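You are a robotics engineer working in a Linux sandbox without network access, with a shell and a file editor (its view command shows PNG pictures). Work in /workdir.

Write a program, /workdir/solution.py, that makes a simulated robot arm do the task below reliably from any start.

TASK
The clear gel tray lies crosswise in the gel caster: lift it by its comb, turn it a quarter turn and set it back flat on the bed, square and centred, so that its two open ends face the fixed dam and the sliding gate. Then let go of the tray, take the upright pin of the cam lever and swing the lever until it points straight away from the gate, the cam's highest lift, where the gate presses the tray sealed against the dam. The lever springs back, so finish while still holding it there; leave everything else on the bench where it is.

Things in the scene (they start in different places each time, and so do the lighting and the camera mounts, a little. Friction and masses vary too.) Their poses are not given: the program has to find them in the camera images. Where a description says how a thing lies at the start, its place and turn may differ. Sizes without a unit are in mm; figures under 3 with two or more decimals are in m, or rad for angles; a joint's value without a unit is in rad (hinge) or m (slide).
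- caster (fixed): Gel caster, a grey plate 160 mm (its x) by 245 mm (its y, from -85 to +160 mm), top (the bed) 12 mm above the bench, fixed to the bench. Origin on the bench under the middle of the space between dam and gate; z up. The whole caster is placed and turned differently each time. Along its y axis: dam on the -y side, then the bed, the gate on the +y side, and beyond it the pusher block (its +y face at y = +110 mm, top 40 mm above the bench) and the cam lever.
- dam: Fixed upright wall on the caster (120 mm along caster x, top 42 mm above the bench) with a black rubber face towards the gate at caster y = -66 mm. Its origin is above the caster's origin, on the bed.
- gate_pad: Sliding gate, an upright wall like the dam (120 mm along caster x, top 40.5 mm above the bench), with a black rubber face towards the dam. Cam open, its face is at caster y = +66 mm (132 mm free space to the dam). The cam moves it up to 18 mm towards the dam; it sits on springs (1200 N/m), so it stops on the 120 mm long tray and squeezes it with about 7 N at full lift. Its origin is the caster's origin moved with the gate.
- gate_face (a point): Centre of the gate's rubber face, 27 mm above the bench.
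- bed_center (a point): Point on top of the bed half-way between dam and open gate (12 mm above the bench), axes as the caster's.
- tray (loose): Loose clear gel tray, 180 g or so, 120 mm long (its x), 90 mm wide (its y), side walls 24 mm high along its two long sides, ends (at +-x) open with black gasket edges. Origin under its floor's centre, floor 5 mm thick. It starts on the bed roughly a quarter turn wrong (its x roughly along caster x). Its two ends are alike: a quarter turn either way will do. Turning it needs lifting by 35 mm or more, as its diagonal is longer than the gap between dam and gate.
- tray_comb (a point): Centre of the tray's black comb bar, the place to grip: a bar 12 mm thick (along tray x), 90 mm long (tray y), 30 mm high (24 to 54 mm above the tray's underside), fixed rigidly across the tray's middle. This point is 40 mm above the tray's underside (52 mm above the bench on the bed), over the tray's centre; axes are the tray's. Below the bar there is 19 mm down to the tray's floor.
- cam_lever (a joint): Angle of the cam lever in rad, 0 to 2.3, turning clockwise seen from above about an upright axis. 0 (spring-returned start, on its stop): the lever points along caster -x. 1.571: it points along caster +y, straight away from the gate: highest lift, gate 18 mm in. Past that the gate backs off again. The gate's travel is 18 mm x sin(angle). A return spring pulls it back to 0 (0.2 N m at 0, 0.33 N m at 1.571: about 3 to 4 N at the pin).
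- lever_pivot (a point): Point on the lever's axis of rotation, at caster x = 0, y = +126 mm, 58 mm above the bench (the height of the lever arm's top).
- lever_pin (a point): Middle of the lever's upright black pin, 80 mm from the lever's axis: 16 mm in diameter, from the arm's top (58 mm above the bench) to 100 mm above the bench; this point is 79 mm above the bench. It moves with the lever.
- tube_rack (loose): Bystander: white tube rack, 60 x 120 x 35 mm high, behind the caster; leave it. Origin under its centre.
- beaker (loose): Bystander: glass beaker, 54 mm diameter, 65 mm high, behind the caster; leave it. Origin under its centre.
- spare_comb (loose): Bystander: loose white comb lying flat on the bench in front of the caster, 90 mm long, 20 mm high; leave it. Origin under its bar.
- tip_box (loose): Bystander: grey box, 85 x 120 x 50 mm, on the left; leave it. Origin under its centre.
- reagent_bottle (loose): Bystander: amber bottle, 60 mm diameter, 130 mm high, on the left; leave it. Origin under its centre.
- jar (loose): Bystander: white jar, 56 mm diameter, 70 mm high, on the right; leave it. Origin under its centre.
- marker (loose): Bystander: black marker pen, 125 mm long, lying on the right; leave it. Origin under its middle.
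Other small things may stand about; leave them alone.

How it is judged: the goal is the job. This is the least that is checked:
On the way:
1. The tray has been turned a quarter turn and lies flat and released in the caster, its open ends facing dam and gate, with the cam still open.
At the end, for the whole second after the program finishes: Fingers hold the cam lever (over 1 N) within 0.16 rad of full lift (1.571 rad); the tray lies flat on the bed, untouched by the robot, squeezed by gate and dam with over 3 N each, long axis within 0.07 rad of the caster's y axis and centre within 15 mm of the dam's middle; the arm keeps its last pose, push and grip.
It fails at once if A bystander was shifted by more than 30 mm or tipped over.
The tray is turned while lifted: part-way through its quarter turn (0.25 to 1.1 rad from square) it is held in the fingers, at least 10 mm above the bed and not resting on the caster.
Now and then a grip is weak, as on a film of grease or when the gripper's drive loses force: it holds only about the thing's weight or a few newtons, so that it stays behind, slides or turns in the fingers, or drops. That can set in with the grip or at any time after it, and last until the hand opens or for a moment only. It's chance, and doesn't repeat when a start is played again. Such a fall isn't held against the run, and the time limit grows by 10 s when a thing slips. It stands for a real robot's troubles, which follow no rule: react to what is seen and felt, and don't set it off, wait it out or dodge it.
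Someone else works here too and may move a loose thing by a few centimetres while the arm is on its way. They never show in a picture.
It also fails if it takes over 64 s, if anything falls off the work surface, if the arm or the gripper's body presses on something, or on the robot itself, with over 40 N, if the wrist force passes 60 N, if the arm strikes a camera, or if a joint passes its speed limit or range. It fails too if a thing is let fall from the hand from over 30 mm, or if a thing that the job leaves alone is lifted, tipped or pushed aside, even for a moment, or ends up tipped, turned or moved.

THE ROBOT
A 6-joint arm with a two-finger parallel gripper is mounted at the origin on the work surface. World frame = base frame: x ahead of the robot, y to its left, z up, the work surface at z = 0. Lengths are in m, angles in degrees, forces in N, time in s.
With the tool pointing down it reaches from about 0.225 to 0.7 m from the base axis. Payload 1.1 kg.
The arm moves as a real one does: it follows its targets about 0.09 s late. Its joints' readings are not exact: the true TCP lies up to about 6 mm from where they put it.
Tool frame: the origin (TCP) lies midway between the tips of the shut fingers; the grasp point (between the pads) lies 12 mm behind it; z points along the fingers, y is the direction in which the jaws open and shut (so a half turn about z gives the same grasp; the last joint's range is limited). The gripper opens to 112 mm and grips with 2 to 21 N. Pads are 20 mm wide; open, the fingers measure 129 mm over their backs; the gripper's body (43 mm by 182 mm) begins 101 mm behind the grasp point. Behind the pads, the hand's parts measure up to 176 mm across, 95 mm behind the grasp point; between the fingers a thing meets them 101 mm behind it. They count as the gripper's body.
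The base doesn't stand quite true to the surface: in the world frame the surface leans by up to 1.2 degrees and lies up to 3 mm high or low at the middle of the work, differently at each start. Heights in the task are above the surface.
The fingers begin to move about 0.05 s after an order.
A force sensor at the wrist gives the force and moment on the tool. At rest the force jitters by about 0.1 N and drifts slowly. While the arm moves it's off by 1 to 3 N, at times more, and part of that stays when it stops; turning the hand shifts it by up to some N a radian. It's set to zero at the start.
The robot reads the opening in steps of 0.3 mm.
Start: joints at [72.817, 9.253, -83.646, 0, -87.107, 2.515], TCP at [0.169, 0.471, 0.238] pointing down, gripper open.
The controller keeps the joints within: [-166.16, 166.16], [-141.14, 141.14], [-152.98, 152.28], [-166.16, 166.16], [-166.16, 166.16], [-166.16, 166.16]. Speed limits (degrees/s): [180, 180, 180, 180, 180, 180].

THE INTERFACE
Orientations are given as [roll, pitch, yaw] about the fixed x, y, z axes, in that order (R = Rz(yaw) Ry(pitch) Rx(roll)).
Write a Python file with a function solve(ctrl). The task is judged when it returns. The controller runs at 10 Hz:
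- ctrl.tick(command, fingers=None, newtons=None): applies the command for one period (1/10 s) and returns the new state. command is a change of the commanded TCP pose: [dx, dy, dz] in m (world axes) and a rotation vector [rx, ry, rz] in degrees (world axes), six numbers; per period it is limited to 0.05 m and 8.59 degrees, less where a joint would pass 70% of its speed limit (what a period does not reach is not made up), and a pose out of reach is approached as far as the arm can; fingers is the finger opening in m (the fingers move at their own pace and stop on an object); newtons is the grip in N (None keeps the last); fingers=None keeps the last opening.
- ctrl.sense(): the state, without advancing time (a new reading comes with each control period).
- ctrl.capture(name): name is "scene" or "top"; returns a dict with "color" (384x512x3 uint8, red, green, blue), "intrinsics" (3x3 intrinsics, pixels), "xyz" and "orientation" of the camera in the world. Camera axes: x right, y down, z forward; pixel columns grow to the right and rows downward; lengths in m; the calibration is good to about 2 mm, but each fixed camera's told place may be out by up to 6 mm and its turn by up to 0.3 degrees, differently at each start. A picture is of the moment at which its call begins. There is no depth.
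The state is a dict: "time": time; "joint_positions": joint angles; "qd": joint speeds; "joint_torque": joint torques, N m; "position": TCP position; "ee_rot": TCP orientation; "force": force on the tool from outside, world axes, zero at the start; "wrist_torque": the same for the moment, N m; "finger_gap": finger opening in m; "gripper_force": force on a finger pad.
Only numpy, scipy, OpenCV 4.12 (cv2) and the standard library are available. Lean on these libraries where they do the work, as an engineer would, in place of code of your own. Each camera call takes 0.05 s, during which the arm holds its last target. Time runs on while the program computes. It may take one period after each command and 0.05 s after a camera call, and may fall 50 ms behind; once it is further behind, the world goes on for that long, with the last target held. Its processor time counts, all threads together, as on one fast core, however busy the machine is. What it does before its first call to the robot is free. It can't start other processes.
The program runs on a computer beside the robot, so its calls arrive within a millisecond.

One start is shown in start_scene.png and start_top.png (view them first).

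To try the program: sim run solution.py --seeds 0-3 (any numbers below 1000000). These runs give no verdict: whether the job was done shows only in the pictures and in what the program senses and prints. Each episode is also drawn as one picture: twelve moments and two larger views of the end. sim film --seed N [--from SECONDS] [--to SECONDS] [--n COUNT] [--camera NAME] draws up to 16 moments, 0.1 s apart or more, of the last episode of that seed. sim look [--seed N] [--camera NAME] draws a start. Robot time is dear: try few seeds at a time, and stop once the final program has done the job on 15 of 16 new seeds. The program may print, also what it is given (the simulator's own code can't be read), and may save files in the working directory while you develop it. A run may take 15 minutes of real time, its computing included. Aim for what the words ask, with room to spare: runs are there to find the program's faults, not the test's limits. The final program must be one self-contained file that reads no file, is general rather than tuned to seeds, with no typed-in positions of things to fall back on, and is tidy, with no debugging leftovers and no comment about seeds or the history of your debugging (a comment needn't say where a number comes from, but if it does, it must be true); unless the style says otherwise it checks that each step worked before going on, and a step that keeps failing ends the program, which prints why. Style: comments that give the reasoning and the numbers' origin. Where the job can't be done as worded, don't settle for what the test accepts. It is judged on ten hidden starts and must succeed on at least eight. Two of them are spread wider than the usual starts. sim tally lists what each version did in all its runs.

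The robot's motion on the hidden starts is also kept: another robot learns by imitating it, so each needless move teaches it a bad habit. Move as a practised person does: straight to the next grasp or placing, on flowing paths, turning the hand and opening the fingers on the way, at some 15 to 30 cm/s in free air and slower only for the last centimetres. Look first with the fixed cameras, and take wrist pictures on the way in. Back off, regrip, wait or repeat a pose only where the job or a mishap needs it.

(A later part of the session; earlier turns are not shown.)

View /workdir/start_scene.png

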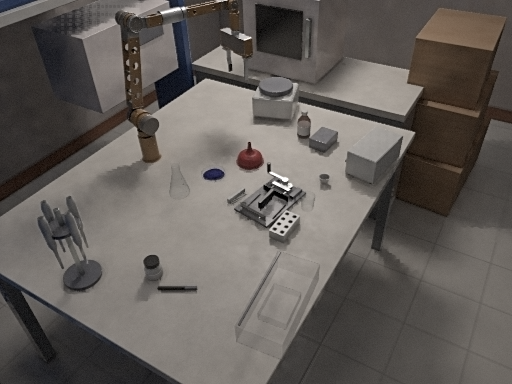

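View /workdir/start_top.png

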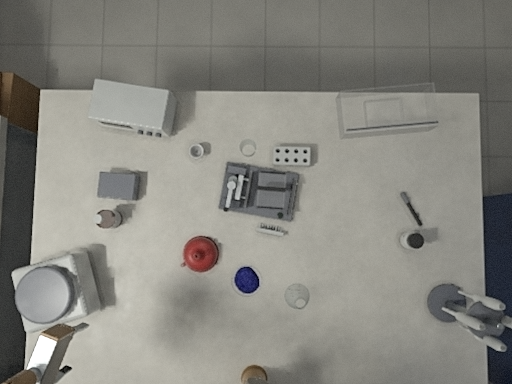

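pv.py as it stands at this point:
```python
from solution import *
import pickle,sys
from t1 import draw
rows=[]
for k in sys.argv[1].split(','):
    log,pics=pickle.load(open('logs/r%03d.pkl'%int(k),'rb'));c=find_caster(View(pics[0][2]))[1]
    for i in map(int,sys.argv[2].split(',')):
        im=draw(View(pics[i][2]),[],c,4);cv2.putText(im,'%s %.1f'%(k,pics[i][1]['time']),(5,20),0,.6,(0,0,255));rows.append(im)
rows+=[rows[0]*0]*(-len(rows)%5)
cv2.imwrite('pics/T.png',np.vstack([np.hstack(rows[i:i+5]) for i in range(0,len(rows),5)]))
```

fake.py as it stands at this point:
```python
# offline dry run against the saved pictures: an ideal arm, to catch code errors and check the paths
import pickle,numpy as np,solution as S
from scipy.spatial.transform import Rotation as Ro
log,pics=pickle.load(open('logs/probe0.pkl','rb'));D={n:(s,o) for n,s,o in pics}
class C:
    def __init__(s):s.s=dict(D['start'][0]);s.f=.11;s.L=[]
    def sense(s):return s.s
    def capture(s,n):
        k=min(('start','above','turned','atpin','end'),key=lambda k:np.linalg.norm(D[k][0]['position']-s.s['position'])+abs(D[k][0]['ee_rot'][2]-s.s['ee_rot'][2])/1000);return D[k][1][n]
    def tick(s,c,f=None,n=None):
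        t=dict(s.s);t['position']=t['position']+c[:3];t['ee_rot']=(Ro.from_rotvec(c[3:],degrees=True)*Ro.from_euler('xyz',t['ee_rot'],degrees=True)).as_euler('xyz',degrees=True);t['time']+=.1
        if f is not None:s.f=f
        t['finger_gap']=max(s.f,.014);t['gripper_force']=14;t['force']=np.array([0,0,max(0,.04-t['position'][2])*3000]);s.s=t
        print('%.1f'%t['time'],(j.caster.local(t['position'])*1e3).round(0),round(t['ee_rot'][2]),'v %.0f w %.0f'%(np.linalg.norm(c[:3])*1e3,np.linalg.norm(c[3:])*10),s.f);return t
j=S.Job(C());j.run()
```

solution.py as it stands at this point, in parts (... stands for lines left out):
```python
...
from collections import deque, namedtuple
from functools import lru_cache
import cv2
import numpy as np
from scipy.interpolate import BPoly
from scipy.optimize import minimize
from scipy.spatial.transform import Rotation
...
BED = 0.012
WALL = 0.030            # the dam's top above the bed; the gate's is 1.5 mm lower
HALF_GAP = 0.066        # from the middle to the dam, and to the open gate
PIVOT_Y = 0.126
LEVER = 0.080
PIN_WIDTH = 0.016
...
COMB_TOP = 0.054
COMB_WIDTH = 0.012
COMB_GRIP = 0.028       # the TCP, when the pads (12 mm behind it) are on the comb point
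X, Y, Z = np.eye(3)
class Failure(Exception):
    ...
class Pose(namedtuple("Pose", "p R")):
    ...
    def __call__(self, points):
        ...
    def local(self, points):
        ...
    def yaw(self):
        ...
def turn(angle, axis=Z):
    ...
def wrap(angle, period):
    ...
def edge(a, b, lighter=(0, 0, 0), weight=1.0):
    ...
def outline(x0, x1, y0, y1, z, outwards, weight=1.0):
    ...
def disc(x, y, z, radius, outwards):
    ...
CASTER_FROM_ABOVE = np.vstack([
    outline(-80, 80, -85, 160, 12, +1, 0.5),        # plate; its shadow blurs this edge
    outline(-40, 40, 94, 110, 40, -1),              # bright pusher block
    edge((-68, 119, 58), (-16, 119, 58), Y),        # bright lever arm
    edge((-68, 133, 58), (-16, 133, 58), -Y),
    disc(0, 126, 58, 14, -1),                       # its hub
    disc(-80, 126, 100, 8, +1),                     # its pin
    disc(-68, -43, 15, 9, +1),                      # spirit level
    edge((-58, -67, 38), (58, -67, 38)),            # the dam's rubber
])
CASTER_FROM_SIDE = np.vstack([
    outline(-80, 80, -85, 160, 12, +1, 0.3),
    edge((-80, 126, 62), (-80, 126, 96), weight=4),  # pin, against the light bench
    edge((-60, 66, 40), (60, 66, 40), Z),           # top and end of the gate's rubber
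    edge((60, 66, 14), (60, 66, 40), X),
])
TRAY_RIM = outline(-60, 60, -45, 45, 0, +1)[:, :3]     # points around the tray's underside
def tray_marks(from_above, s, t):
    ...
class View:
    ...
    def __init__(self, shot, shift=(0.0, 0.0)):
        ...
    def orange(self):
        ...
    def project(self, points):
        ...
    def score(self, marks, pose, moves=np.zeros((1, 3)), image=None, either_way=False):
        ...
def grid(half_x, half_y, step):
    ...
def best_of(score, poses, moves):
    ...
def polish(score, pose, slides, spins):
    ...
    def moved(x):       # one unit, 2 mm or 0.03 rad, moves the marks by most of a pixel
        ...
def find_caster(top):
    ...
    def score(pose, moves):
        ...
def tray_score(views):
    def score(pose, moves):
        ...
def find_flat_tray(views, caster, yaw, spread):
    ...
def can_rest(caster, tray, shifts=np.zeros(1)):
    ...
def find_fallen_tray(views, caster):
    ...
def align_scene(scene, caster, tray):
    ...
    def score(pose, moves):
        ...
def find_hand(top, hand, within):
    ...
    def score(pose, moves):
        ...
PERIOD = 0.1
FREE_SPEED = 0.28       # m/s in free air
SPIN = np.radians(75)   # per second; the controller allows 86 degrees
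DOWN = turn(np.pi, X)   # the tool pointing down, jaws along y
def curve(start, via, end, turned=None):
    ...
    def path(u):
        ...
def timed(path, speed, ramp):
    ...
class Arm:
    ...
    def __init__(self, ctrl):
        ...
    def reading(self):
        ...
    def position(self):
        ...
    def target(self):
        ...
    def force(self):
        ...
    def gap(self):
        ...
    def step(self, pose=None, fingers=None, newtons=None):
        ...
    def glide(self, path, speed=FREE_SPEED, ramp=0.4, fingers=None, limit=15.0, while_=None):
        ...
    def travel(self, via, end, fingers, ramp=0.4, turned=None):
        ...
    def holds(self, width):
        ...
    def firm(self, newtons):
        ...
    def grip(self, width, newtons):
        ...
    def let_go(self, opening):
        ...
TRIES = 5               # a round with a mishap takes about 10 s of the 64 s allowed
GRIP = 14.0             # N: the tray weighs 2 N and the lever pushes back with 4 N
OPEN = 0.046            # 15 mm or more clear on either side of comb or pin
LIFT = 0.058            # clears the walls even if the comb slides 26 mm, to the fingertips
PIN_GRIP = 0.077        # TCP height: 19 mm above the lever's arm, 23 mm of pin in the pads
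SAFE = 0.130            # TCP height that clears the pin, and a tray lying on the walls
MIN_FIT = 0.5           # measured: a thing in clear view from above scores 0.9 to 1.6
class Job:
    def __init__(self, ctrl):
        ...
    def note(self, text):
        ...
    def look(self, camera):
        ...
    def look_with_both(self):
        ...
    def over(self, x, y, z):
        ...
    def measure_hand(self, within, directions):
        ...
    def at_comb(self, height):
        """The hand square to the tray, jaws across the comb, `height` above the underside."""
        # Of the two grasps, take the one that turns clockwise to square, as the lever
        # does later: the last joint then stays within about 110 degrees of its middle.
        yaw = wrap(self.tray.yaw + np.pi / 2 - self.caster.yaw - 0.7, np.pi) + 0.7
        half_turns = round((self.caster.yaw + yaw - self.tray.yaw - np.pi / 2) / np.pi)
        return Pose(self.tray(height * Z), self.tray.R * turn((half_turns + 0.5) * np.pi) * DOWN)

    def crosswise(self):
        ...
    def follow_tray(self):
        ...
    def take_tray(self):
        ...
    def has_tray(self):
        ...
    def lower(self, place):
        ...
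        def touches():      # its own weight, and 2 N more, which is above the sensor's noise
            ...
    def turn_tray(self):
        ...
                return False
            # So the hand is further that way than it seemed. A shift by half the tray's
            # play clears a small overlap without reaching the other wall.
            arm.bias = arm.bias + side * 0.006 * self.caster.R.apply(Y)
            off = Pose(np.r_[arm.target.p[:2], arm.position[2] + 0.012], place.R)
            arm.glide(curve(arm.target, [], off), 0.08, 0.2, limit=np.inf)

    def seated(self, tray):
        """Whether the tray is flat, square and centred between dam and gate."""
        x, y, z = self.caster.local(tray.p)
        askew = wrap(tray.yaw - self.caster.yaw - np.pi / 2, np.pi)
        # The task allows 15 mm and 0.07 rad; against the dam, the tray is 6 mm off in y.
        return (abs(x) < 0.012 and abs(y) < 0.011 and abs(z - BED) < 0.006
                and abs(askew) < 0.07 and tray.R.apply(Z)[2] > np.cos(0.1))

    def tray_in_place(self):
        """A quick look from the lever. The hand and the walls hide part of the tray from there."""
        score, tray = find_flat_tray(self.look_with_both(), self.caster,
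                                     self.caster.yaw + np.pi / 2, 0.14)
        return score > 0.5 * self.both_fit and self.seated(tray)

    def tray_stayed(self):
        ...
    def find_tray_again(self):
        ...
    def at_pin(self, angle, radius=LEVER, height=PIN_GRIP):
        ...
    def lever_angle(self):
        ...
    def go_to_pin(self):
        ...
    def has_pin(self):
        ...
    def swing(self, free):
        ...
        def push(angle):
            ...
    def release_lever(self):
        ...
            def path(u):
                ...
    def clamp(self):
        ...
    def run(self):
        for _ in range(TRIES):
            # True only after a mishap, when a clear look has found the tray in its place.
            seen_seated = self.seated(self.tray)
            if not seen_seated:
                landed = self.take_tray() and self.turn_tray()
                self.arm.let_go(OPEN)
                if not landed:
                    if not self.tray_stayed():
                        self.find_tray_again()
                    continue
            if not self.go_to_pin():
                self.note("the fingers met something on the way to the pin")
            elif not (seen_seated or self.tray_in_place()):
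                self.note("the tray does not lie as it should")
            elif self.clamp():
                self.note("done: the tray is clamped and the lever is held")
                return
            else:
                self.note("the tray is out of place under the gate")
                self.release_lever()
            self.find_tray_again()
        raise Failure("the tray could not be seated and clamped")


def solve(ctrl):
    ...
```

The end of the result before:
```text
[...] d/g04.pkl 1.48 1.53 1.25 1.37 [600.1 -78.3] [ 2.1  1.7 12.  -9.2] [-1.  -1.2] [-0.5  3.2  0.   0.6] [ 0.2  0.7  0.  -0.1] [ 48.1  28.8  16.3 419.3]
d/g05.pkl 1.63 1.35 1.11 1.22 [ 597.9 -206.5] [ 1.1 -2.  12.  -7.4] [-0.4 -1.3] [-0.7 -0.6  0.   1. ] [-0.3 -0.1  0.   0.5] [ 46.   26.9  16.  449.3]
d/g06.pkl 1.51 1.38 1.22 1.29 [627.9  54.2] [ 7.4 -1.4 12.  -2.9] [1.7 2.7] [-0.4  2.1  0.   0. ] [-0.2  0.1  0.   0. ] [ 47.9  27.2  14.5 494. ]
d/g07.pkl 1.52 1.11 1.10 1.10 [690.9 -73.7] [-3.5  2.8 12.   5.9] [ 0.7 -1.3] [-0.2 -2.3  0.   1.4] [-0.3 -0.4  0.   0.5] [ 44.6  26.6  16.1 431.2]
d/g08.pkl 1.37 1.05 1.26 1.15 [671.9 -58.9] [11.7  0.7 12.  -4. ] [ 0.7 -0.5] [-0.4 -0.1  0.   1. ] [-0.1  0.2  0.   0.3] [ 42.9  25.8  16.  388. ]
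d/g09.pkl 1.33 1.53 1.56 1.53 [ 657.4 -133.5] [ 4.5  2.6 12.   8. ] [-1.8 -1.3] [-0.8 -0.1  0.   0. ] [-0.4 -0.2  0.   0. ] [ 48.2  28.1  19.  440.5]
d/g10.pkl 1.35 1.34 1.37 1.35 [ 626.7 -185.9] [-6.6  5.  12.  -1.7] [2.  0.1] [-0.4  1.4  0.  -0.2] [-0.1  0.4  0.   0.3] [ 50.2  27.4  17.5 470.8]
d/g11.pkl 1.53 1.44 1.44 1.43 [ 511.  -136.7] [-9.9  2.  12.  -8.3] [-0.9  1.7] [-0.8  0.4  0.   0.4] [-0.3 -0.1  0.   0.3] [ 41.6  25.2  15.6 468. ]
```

```bash
cd /workdir; python3 - <<'E'
s=open('solution.py').read()
def rep(a,b):
    global s
    assert s.count(a)==1,a
    s=s.replace(a,b)
rep('''        score, tray = find_flat_tray(self.look_with_both(), self.caster,
                                     self.caster.yaw + np.pi / 2, 0.14)
        return score > 0.5 * self.both_fit and self.seated(tray)''','''        score, self.tray = find_flat_tray(self.look_with_both(), self.caster,
                                          self.caster.yaw + np.pi / 2, 0.14)
        return score > 0.5 * self.both_fit and self.seated()''')
rep('''    def seated(self, tray):
        """Whether the tray is flat, square and centred between dam and gate."""
        x, y, z = self.caster.local(tray.p)
        askew = wrap(tray.yaw - self.caster.yaw - np.pi / 2, np.pi)
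''','''    def askew(self):
        return wrap(self.tray.yaw - self.caster.yaw - np.pi / 2, np.pi)

    def seated(self):
        """Whether the tray, as last seen, is flat, square and centred between dam and gate."""
        x, y, z = self.caster.local(self.tray.p)
''')
rep("abs(askew) < 0.07 and tray.R","abs(self.askew()) < 0.07 and self.tray.R")
rep("self.seated(self.tray)","self.seated()")
rep('''                self.note("done: the tray is clamped and the lever is held")
''','''                x, y, _ = self.caster.local(self.tray.p) * 1000
                self.note(f"done: lever held at {self.lever_angle():.2f} rad, tray at "
                          f"({x:.0f}, {y:.0f}) mm, {self.askew():.3f} rad from square")
''')
open('solution.py','w').write(s)
E
python3 fake.py | tail -1; sim run solution.py --seeds 200-207
```

```text
12.2 s: done: lever held at 1.60 rad, tray at (8, -7) mm, -0.014 rad from square
seed 200: ran (13.55 s)
  peaks (forces smoothed over 0.04 s; joint_speed as a share of its limit): {'wrist_N': 9.27, 'joint_speed': 0.43}
  printed:
    12.2 s: done: lever held at 1.58 rad, tray at (1, -6) mm, -0.012 rad from square
seed 201: ran (14.25 s)
  peaks (forces smoothed over 0.04 s; joint_speed as a share of its limit): {'wrist_N': 6.82, 'joint_speed': 0.42}
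  printed:
    12.9 s: done: lever held at 1.59 rad, tray at (-3, -7) mm, -0.011 rad from square
seed 202: ran (14.35 s)
  peaks (forces smoothed over 0.04 s; joint_speed as a share of its limit): {'wrist_N': 8.29, 'joint_speed': 0.41}
  printed:
    13.1 s: done: lever held at 1.56 rad, tray at (1, -6) mm, -0.012 rad from square
seed 203: ran (14.1 s, 0.05 s of it while the program computed)
  peaks (forces smoothed over 0.04 s; joint_speed as a share of its limit): {'wrist_N': 6.75, 'joint_speed': 0.4}
  printed:
    12.8 s: done: lever held at 1.59 rad, tray at (-0, -7) mm, -0.011 rad from square
seed 204: ran (13.92 s, 0.07 s of it while the program computed)
  peaks (forces smoothed over 0.04 s; joint_speed as a share of its limit): {'wrist_N': 6.73, 'joint_speed': 0.42}
  printed:
    12.6 s: done: lever held at 1.58 rad, tray at (0, -6) mm, 0.005 rad from square
seed 205: ran (13.9 s, 0.05 s of it while the program computed)
  peaks (forces smoothed over 0.04 s; joint_speed as a share of its limit): {'wrist_N': 6.66, 'joint_speed': 0.4}
  printed:
    12.6 s: done: lever held at 1.58 rad, tray at (-1, -7) mm, -0.013 rad from square
seed 206: ran (14.42 s, 0.07 s of it while the program computed)
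  peaks (forces smoothed over 0.04 s; joint_speed as a share of its limit): {'wrist_N': 6.41, 'joint_speed': 0.41}
  printed:
    13.1 s: done: lever held at 1.59 rad, tray at (-3, -7) mm, -0.009 rad from square
seed 207: ran (13.72 s, 0.07 s of it while the program computed)
  peaks (forces smoothed over 0.04 s; joint_speed as a share of its limit): {'wrist_N': 7.07, 'joint_speed': 0.42}
  printed:
    12.4 s: done: lever held at 1.59 rad, tray at (-2, -7) mm, 0.008 rad from square
seed 200 drawn, picture: /workdir/pics/film_33_200.png
seed 201 drawn, picture: /workdir/pics/film_33_201.png
seed 202 drawn, picture: /workdir/pics/film_33_202.png
seed 203 drawn, picture: /workdir/pics/film_33_203.png
seed 204 drawn, picture: /workdir/pics/film_33_204.png
seed 205 drawn, picture: /workdir/pics/film_33_205.png
seed 206 drawn, picture: /workdir/pics/film_33_206.png
seed 207 drawn, picture: /workdir/pics/film_33_207.png
8 run
```

```bash
cd /workdir; sim run solution.py --seeds 208-215; python3 - <<'E'
import cv2,glob,numpy as np
T=[]
for k in range(200,216):
    im=cv2.imread(glob.glob('pics/film_*_%d.png'%k)[0]);c=cv2.resize(im[790:990,170:430],None,fx=2,fy=2,interpolation=cv2.INTER_CUBIC);cv2.putText(c,str(k),(5,20),0,.7,(0,0,255));T.append(c)
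cv2.imwrite('pics/T.png',np.vstack([np.hstack(T[i:i+4]) for i in range(0,16,4)]))
E
sim tally
```

View /workdir/pics/T.png

```text
seed 208: ran (14.52 s, 0.07 s of it while the program computed)
  peaks (forces smoothed over 0.04 s; joint_speed as a share of its limit): {'wrist_N': 6.29, 'joint_speed': 0.41}
  printed:
    13.2 s: done: lever held at 1.60 rad, tray at (-0, -7) mm, -0.004 rad from square
seed 209: ran (14.11 s, 0.06 s of it while the program computed)
  peaks (forces smoothed over 0.04 s; joint_speed as a share of its limit): {'wrist_N': 6.76, 'joint_speed': 0.43}
  printed:
    12.8 s: done: lever held at 1.58 rad, tray at (2, -6) mm, -0.005 rad from square
seed 210: ran (14.11 s, 0.06 s of it while the program computed)
  peaks (forces smoothed over 0.04 s; joint_speed as a share of its limit): {'wrist_N': 6.18, 'joint_speed': 0.41}
  printed:
    12.8 s: done: lever held at 1.59 rad, tray at (-0, -7) mm, 0.005 rad from square
seed 211: ran (14.01 s, 0.06 s of it while the program computed)
  peaks (forces smoothed over 0.04 s; joint_speed as a share of its limit): {'wrist_N': 7.91, 'joint_speed': 0.41}
  printed:
    12.7 s: done: lever held at 1.60 rad, tray at (-2, -7) mm, -0.014 rad from square
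seed 212: ran (14.5 s, 0.05 s of it while the program computed)
  peaks (forces smoothed over 0.04 s; joint_speed as a share of its limit): {'wrist_N': 7.07, 'joint_speed': 0.42}
  printed:
    13.2 s: done: lever held at 1.59 rad, tray at (1, -7) mm, -0.028 rad from square
seed 213: ran (13.8 s, 0.05 s of it while the program computed)
  peaks (forces smoothed over 0.04 s; joint_speed as a share of its limit): {'wrist_N': 7.09, 'joint_speed': 0.4}
  printed:
    12.5 s: done: lever held at 1.59 rad, tray at (-4, -6) mm, 0.001 rad from square
seed 214: ran (14.35 s)
  peaks (forces smoothed over 0.04 s; joint_speed as a share of its limit): {'wrist_N': 6.86, 'joint_speed': 0.42}
  printed:
    13.1 s: done: lever held at 1.57 rad, tray at (-4, -6) mm, -0.006 rad from square
seed 215: ran (14.1 s, 0.05 s of it while the program computed)
  peaks (forces smoothed over 0.04 s; joint_speed as a share of its limit): {'wrist_N': 7.62, 'joint_speed': 0.42}
  printed:
    12.8 s: done: lever held at 1.59 rad, tray at (-0, -6) mm, -0.003 rad from square
seed 208 drawn, picture: /workdir/pics/film_41_208.png
seed 209 drawn, picture: /workdir/pics/film_41_209.png
seed 210 drawn, picture: /workdir/pics/film_41_210.png
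seed 211 drawn, picture: /workdir/pics/film_41_211.png
seed 212 drawn, picture: /workdir/pics/film_41_212.png
seed 213 drawn, picture: /workdir/pics/film_41_213.png
seed 214 drawn, picture: /workdir/pics/film_41_214.png
seed 215 drawn, picture: /workdir/pics/film_41_215.png
8 run
version 1, grab.py: 12 runs, on seeds 0-11; peak wrist force 0 N, highest fall 0 mm, largest shift of a thing to be left alone 0 mm
version 2, probe.py: 1 runs, on seeds 0; peak wrist force 11 N, highest fall 0 mm, largest shift of a thing to be left alone 0 mm
version 3, dev.py: 7 runs, on seeds 3,5,7,100-103; peak wrist force 18 N, highest fall 0 mm, largest shift of a thing to be left alone 0 mm
version 4, f.py: 1 runs, on seeds 20; peak wrist force 8 N, highest fall 15 mm, largest shift of a thing to be left alone 0 mm
version 5, f.py: 1 runs, on seeds 21; peak wrist force 12 N, highest fall 40 mm, largest shift of a thing to be left alone 0 mm
version 6, f.py: 1 runs, on seeds 22; peak wrist force 9 N, highest fall 0 mm, largest shift of a thing to be left alone 0 mm
version 7, f.py: 1 runs, on seeds 23; peak wrist force 14 N, highest fall 0 mm, largest shift of a thing to be left alone 0 mm
version 8, f.py: 1 runs, on seeds 24; peak wrist force 17 N, highest fall 0 mm, largest shift of a thing to be left alone 0 mm
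version 9, solution.py as it stands: 16 runs, on seeds 200-215; peak wrist force 9 N, highest fall 0 mm, largest shift of a thing to be left alone 0 mm
```

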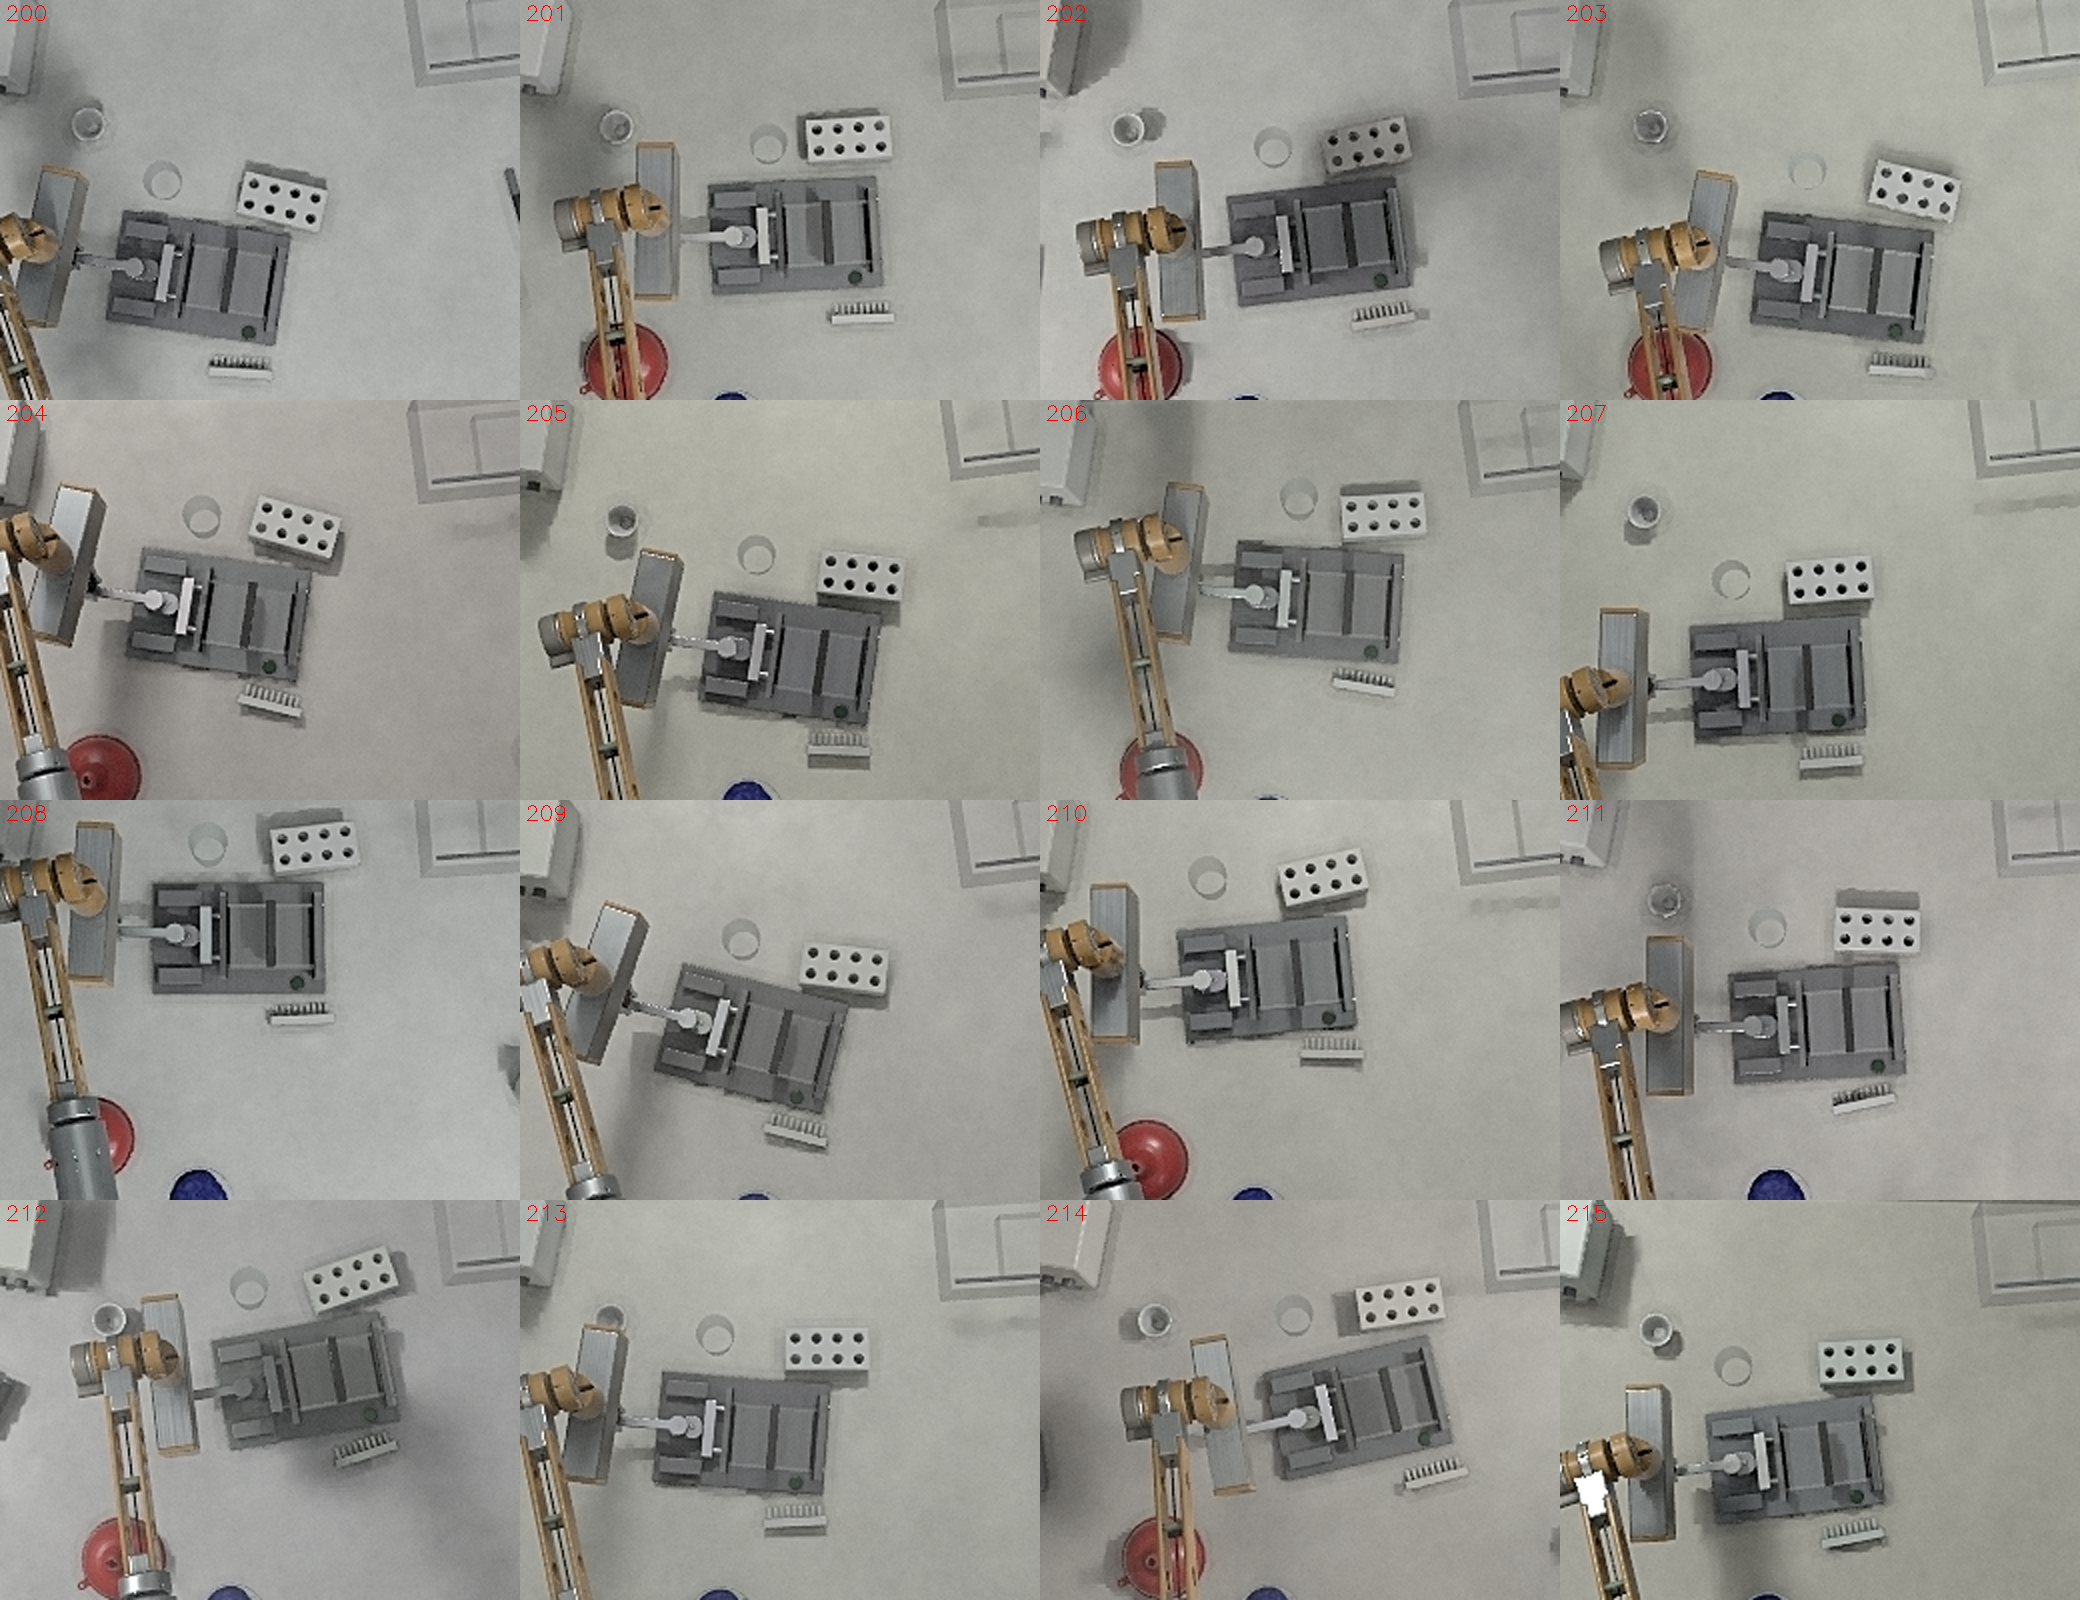

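```bash
cd /workdir; cat > fake2.py <<'E'
import re,io,contextlib
src=open('fake.py').read().replace("j=S.Job(C());j.run()","").replace("print('%.1f'","0 and print('%.1f'").replace("s.s=t\n","s.s=t;hook(s,t)\n")
for name,cond,act in [('stays behind',"s.f==0 and .06<t['position'][2]<.09 and t['ee_rot'][2]>60","t['finger_gap']=0"),
  ('drop mid-turn',"s.f==0 and 20<t['ee_rot'][2]<40","t['finger_gap']=0"),
  ('caught',"s.f==0 and 20<t['ee_rot'][2]<40","t['force']=np.array([20.,0,0])"),
  ('wall',"s.f==0 and t['ee_rot'][2]<0 and t['position'][2]<.068","t['force']=np.array([0,0,8.])"),
  ('weak comb',"s.f==0","t['gripper_force']=2"),
  ('pin pried',"t['ee_rot'][2]<-50","t['finger_gap']=.03"),('pin lost',"t['ee_rot'][2]<-50","t['finger_gap']=0")]:
    g={};exec(src,g);n=[0];lim={'wall':2,'weak comb':4,'pin pried':1,'pin lost':1,'caught':1}.get(name,1)
    def hook(s,t):
        if n[0]<lim and eval(cond):n[0]+=1;exec(act,{'np':g['np'],'t':t})
    g['hook']=hook;print('==',name)
    try:g['S'].Job(g['C']()).run()
    except g['S'].Failure as e:print('Stopped',e)
E
python3 fake2.py; sed -n '1,/^# ---* moving/p' solution.py; awk 'length>100' solution.py
```

```text
== stays behind
4.9 s: the tray slipped from the fingers
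14.0 s: done: lever held at 1.60 rad, tray at (8, -7) mm, -0.014 rad from square
== drop mid-turn
5.6 s: the tray slipped from the fingers
10.7 s: done: lever held at 1.60 rad, tray at (8, -7) mm, -0.014 rad from square
== caught
5.7 s: the tray caught on something; setting it down
12.6 s: done: lever held at 1.60 rad, tray at (8, -7) mm, -0.014 rad from square
== wall
7.2 s: an end of the tray came down on a wall
13.0 s: done: lever held at 1.60 rad, tray at (8, -7) mm, -0.014 rad from square
== weak comb
4.9 s: no firm grip on the comb
14.1 s: done: lever held at 1.60 rad, tray at (8, -7) mm, -0.014 rad from square
== pin pried
10.7 s: the pin is not held firmly; taking it again
14.2 s: done: lever held at 1.60 rad, tray at (8, -7) mm, -0.014 rad from square
== pin lost
10.7 s: the pin is not held firmly; taking it again
14.7 s: done: lever held at 1.60 rad, tray at (8, -7) mm, -0.014 rad from square
"""Turn the gel tray a quarter turn in its caster, then swing and hold the cam lever.

The top camera finds the caster and the tray; the scene camera watches the tray
while the arm hides it from above. Camera and arm may together be out by more
than the 6 mm of play the tray has at each end, so the top camera also measures
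the hand, and the arm is steered in the frame of that camera's pictures.

Lengths are in m and angles in rad. Sizes are the task's unless a comment says
that they were measured.
"""
from collections import deque, namedtuple
from functools import lru_cache

import cv2
import numpy as np
from scipy.interpolate import BPoly
from scipy.optimize import minimize
from scipy.spatial.transform import Rotation

cv2.setNumThreads(1)    # all threads' time counts, so more of them gain nothing

# Caster frame: origin on the bench below the middle of the bed.
BED = 0.012
WALL = 0.030            # the dam's top above the bed; the gate's is 1.5 mm lower
HALF_GAP = 0.066        # from the middle to the dam, and to the open gate
PIVOT_Y = 0.126
LEVER = 0.080
PIN_WIDTH = 0.016
# Tray frame: origin under the middle of the floor.
COMB_TOP = 0.054
COMB_WIDTH = 0.012
COMB_GRIP = 0.028       # the TCP, when the pads (12 mm behind it) are on the comb point

X, Y, Z = np.eye(3)


class Failure(Exception):
    """A step that cannot be made to work; the message says why."""


class Pose(namedtuple("Pose", "p R")):
    """A position and a scipy Rotation."""

    def __call__(self, points):
        return self.p + np.asarray(points) @ self.R.as_matrix().T

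    def local(self, points):
        return (np.asarray(points) - self.p) @ self.R.as_matrix()

    @property
    def yaw(self):
        x, y, _ = self.R.apply(X)
        return np.arctan2(y, x)


def turn(angle, axis=Z):
    return Rotation.from_rotvec(angle * axis)


def wrap(angle, period):
    return (angle + period / 2) % period - period / 2


# ------------------------------------------------------------------ seeing
#
# A pixel is 3 mm on the bench, so things are located by fitting models of their
# edges: averaged over a hundred or more marks, that is good to a part of a pixel.
# A mark is a row of (point, tangent, direction to the lighter side, weight). With
# no lighter side it lies on a thin dark line, which is lighter on both sides.

def edge(a, b, lighter=(0, 0, 0), weight=1.0):
    """Marks about 5 mm apart from a to b, which are given in mm."""
    a, b = np.array(a) / 1000, np.array(b) / 1000
    length = np.linalg.norm(b - a)
    n = max(2, round(length / 0.005))
    points = a + np.outer((np.arange(n) + 0.5) / n, b - a)
    return np.hstack([points, np.tile([*(b - a) / length, *lighter, weight], (n, 1))])


def outline(x0, x1, y0, y1, z, outwards, weight=1.0):
    """A level rectangle; outwards is +1 if it is darker than its surroundings, else -1."""
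    return np.vstack([edge((x0, y0, z), (x1, y0, z), -outwards * Y, weight),
                      edge((x0, y1, z), (x1, y1, z), outwards * Y, weight),
                      edge((x0, y0, z), (x0, y1, z), -outwards * X, weight),
                      edge((x1, y0, z), (x1, y1, z), outwards * X, weight)])


def disc(x, y, z, radius, outwards):
    """A level circle, with outwards as for outline."""
    spokes = turn(np.linspace(0, 2 * np.pi, 12, endpoint=False)[:, None]).apply(X)
    return np.hstack([((x, y, z) + radius * spokes) / 1000, np.cross(Z, spokes),
                      outwards * spokes, np.ones((12, 1))])


# Sizes that the task does not give were measured in averaged top pictures.
CASTER_FROM_ABOVE = np.vstack([
    outline(-80, 80, -85, 160, 12, +1, 0.5),        # plate; its shadow blurs this edge
    outline(-40, 40, 94, 110, 40, -1),              # bright pusher block
    edge((-68, 119, 58), (-16, 119, 58), Y),        # bright lever arm
    edge((-68, 133, 58), (-16, 133, 58), -Y),
    disc(0, 126, 58, 14, -1),                       # its hub
    disc(-80, 126, 100, 8, +1),                     # its pin
    disc(-68, -43, 15, 9, +1),                      # spirit level
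    edge((-58, -67, 38), (58, -67, 38)),            # the dam's rubber
])
CASTER_FROM_SIDE = np.vstack([
    outline(-80, 80, -85, 160, 12, +1, 0.3),
    edge((-80, 126, 62), (-80, 126, 96), weight=4),  # pin, against the light bench
    edge((-60, 66, 40), (60, 66, 40), Z),           # top and end of the gate's rubber
    edge((60, 66, 14), (60, 66, 40), X),
])
TRAY_RIM = outline(-60, 60, -45, 45, 0, +1)[:, :3]     # points around the tray's underside


@lru_cache
def tray_marks(from_above, s, t):
    """The tray's edges for a camera on its side s (+1 or -1) in x and t in y."""
    marks = [edge((k * 58.5, -40, 4), (k * 58.5, 40, 4), weight=1.5) for k in (-1, 1)]  # gaskets
    if from_above:
        # The comb's top is dark, and the clear side walls show lighter than the bed.
        marks.append(outline(-6, 6, -45, 45, 54, +1))
        marks += [edge((-55, k * 45, 16), (55, k * 45, 16), -k * Y) for k in (-1, 1)]
    else:
        # From the side the comb's top may glare, but its upright faces stay black. Its
        # near corner is drawn 1 mm in, as logarithms shift an edge towards its dark side.
        marks += [edge((-s * 6, -45, 54), (-s * 6, 45, 54), -s * X),
                  edge((-6, -t * 45, 54), (6, -t * 45, 54), -t * Y),
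                  edge((s * 6, -45, 54), (s * 6, 45, 54), Z),
                  edge((s * 6, -45, 20), (s * 6, 45, 20), -Z, 0.5),
                  edge((s * 6, -t * 45, 24), (s * 6, -t * 45, 54), -t * Y, 1.5),
                  edge((-s * 5, t * 44, 24), (-s * 5, t * 44, 54), -s * X, 1.5)]
    return np.vstack(marks)


class View:
    """One picture with its calibration. `shift` moves its projections, in pixels."""

    def __init__(self, shot, shift=(0.0, 0.0)):
        self.eye = np.asarray(shot["xyz"], float)
        lens = np.array(shot["intrinsics"], float)
        lens[:2, 2] += shift
        axes = Rotation.from_euler("xyz", shot["orientation"], degrees=True).as_matrix()
        self.rays = axes @ lens.T
        self.colour = shot["color"].astype(np.float32)
        # Logarithms make a contrast the same in bright light and in shade; the
        # added 20 grey levels keep the noise in black parts from counting.
        self.light = np.log(cv2.cvtColor(self.colour, cv2.COLOR_RGB2GRAY) + 20)

    def orange(self):
        return np.log((self.colour[..., 0] + 20) / (self.colour[..., 2] + 20))

    def project(self, points):
        h = (points - self.eye) @ self.rays
        return h[..., :2] / h[..., 2:]

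    def score(self, marks, pose, moves=np.zeros((1, 3)), image=None, either_way=False):
        """Mean contrast at the marks of a thing at `pose`, for each of `moves` added to it."""
        image = self.light if image is None else image
        R = pose.R.as_matrix()
        points = pose.p + marks[:, :3] @ R.T
        at = self.project(points)
        along = self.project(points + 0.001 * marks[:, 3:6] @ R.T) - at
        lighter = self.project(points + 0.001 * marks[:, 6:9] @ R.T) - at
        across = along[:, ::-1] * (1, -1) / np.linalg.norm(along, axis=1, keepdims=True)
        across[np.sum(across * lighter, axis=1) < 0] *= -1
        is_line = ~marks[:, 6:9].any(axis=1)
        # Compare one pixel to either side of an edge, and a little further for a line.
        across = (across * np.where(is_line, 1.6, 0.9)[:, None]).astype(np.float32)

        h = ((points - self.eye) @ self.rays).astype(np.float32)
        dh = (moves @ self.rays).astype(np.float32)
        depth = h[:, 2] + dh[:, 2:]
        u, v = (h[:, 0] + dh[:, :1]) / depth, (h[:, 1] + dh[:, 1:2]) / depth
        ahead, middle, behind = (
            cv2.remap(image, u + k * across[:, 0], v + k * across[:, 1], cv2.INTER_LINEAR,
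                      borderMode=cv2.BORDER_REPLICATE) for k in (1, 0, -1))
        contrast = np.where(is_line, np.minimum(ahead, behind) - middle, ahead - behind)
        if either_way:
            contrast = np.abs(contrast)
        # Compressed, so that many faint edges outvote a few glaring ones, and
        # bounded below, so that a hidden edge costs little.
        return np.log1p(np.maximum(contrast, -0.03) / 0.1) @ marks[:, 9] / marks[:, 9].sum()


def grid(half_x, half_y, step):
    xs, ys = (np.arange(-round(h / step), round(h / step) + 1) * step for h in (half_x, half_y))
    return np.stack(np.meshgrid(xs, ys, [0.0]), axis=-1).reshape(-1, 3)


def best_of(score, poses, moves):
    """The best (score, pose) among all poses with all moves."""
    found = []
    for pose in poses:
        scores = score(pose, moves)
        found.append((scores.max(), Pose(pose.p + moves[scores.argmax()], pose.R)))
    return max(found, key=lambda f: f[0])


def polish(score, pose, slides, spins):
    """Climb to the best (score, pose) by sliding along and spinning about the given axes."""
    slides, spins = np.reshape(slides, (-1, 3)), np.reshape(spins, (-1, 3))
    n = len(slides) + len(spins)

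    def moved(x):       # one unit, 2 mm or 0.03 rad, moves the marks by most of a pixel
        return Pose(pose.p + 0.002 * x[:len(slides)] @ slides,
                    Rotation.from_rotvec(0.03 * x[len(slides):] @ spins) * pose.R)

    best = minimize(lambda x: -score(moved(x), np.zeros((1, 3)))[0], np.zeros(n),
                    method="Nelder-Mead",
                    options=dict(initial_simplex=np.vstack([np.zeros(n), np.eye(n)]),
                                 xatol=0.08, fatol=0.01))
    return -best.fun, moved(best.x)


def find_caster(top):
    """(score, pose) of the caster: a dark plate on the light bench, then its edges."""
    cell, half = 0.006, 26
    # A map of the bench at the bed's height, as far as the arm reaches.
    xs, ys = np.arange(0.1, 1.0, cell), np.arange(-0.7, 0.7, cell)
    bench = np.stack(np.meshgrid(xs, ys, [BED], indexing="ij"), axis=-1)[:, :, 0]
    chart = cv2.remap(cv2.blur(top.light, (2, 2)), top.project(bench).astype(np.float32), None,
                      cv2.INTER_LINEAR, borderMode=cv2.BORDER_REPLICATE)
    patch = grid(half * cell, half * cell, cell)[:, [1, 0, 2]]
    yaws = np.radians(np.arange(-90, 90, 6))
    matches = []
    for yaw in yaws:
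        plate = (np.abs(turn(-yaw).apply(patch)[:, :2]) < (0.080, 0.1225)).all(axis=1)
        template = np.float32(~plate).reshape(2 * half + 1, -1)
        matches.append(cv2.matchTemplate(chart, template, cv2.TM_CCOEFF_NORMED))
    matches = np.array(matches)

    # A deep shadow can look like a plate, so the edges choose among the three best
    # places. They also tell the lever's end from the dam's.
    poses = []
    for _ in range(3):
        k, i, j = np.unravel_index(matches.argmax(), matches.shape)
        matches[:, max(i - 10, 0):i + 10, max(j - 10, 0):j + 10] = -1
        for yaw in np.add.outer([0, np.pi], yaws[k] + np.radians([-6, -3, 0, 3, 6])).flat:
            # The plate's middle is at caster y = 37.5 mm.
            middle = np.array([xs[i + half], ys[j + half], 0])
            poses.append(Pose(middle - turn(yaw).apply(0.0375 * Y), turn(yaw)))

    def score(pose, moves):
        return top.score(CASTER_FROM_ABOVE, pose, moves)

    return polish(score, best_of(score, poses, grid(0.015, 0.015, 0.003))[1], [X, Y], [Z])


def tray_score(views):
    def score(pose, moves):
        total = 0
        for view in views:
            x, y, z = pose.local(view.eye)
            marks = tray_marks(z > 2 * np.hypot(x, y), np.sign(x), np.sign(y))
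            total = total + view.score(marks, pose, moves)
        return total / len(views)
    return score


def find_flat_tray(views, caster, yaw, spread):
    """(score, pose) of a tray lying anywhere on the bed within `spread` of `yaw`."""
    poses = [Pose(caster(BED * Z), turn(yaw + a)) for a in np.arange(-spread, spread + 0.01, 0.07)]
    # The plate ends 80 mm from the middle; dam and gate leave the tray 21 mm either way.
    moves = caster.R.apply(grid(0.060, 0.024, 0.003))
    score = tray_score(views)
    return polish(score, best_of(score, poses, moves)[1], [X, Y], [Z])


def can_rest(caster, tray, shifts=np.zeros(1)):
    """Whether the tray could lie so, within 3 mm sideways and 6 mm in height.

    One answer for each of `shifts` along caster y.
    """
    _, y, z = caster.local(tray(TRAY_RIM)).T
    out = np.abs(y + shifts[:, None]) - HALF_GAP
    sunk = (z - BED - WALL * (out > 0.003) < -0.006).any(axis=1)
    borne = z - BED - WALL * (out > -0.003) < 0.006
    side = y - y.mean()
    return ~sunk & borne[:, side < -0.02].any(axis=1) & borne[:, side > 0.02].any(axis=1)


def find_fallen_tray(views, caster):
    """(score, pose) of a tray that may lie at any turn, and on the dam or the gate."""
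    score = tray_score(views)
    moves = grid(0.048, 0.040, 0.004)
    found = []
    # It lies flat on the bed, or across both walls, or it leans on one wall's top edge.
    # That tilts it about caster x, by the wall's height over its length or its width.
    for floor, tilt in [(0, 0), (WALL, 0)] + [(0, s * t) for s in (-1, 1) for t in (0.24, 0.35)]:
        rough = []
        for yaw in np.arange(0, np.pi, 0.08):
            R = caster.R * turn(tilt, X) * turn(yaw)
            pose = Pose(caster((BED + floor - R.apply(TRAY_RIM)[:, 2].min()) * Z), R)
            # From the side the black gate passes for a raised comb; this rules that out.
            possible = moves[can_rest(caster, pose, moves[:, 1])]
            if len(possible):
                rough.append(best_of(score, [pose], caster.R.apply(possible)))
        pose = max(rough, key=lambda f: f[0])[1]
        if floor or tilt:
            # A raised pose has more freedom to fit, and no part of it is hidden by the
            # dam, so it must be clearly better.
            value, pose = polish(score, pose, [X, Y, Z], [X, Y, Z])
            if can_rest(caster, pose)[0]:
                found.append((0.85 * value, pose))
        else:
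            found.append(polish(score, pose, [X, Y], [Z]))
    return max(found, key=lambda f: f[0])


def align_scene(scene, caster, tray):
    """The pixel shift that makes the scene camera agree with the top camera at the bed."""

    def score(pose, moves):
        moves = moves + pose.p
        return tray_score([scene])(tray, moves) + scene.score(CASTER_FROM_SIDE, caster, moves)

    # Both cameras' errors, and the bench's, add up to less than 30 mm along the bench.
    rough = best_of(score, [Pose(np.zeros(3), turn(0))], grid(0.030, 0.030, 0.002))[1]
    move = polish(score, rough, [X, Y], [])[1].p
    return scene.project(tray.p + move) - scene.project(tray.p)


def find_hand(top, hand, within):
    """(score, level offset) of the hand in the top picture, searching around `hand`."""
    # The body begins 113 mm behind the TCP. Measured: its back is at 185 mm, and orange
    # caps begin 84 mm from its middle. The caps' inner edges have the body itself as
    # their background, so they give the place along the jaws best.
    caps = [edge((-20, s * 84, -185), (20, s * 84, -185), s * Y) for s in (-1, 1)]
    sides = []
    for t in (-1, 1):
        # Where the camera sees a side face, the outline is that face's lower edge.
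        x = t * 21.5
        z = -113 if t * hand.local(top.eye)[0] > 0.0215 else -185
        for s in (-1, 1):
            caps.append(edge((x, s * 85, -185), (x, s * 90, -185), -t * X, 1.5))
            sides.append(edge((x, s * 45, z), (x, s * 85, z), t * X))
    caps, sides, orange = np.vstack(caps), np.vstack(sides), top.orange()

    def score(pose, moves):
        return (top.score(caps, pose, moves, orange)
                + 0.4 * top.score(sides, pose, moves, either_way=True))

    value, seen = polish(score, best_of(score, [hand], grid(within, within, 0.0015))[1], [X, Y], [])
    return value, seen.p - hand.p


# ------------------------------------------------------------------ moving
```

```bash
cd /workdir; python3 - <<'E'
import ast
s=o=open('solution.py').read()
s=s.replace("does later: the last joint then stays within about 110 degrees of its middle.","does later: the half turn they make together then fits the last joint's range.")
s=s.replace("averaged over a hundred or more marks","averaged over dozens of marks")
assert s!=o and ast.dump(ast.parse(s))==ast.dump(ast.parse(o));open('solution.py','w').write(s);print('code identical')
E
mkdir -p scratch; for f in *.py *.npy d logs; do [ $f = solution.py ] || mv $f scratch/; done; rm -rf __pycache__; ls
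```

```text
code identical
pics
scratch
solution.py
start_scene.png
start_top.png
```

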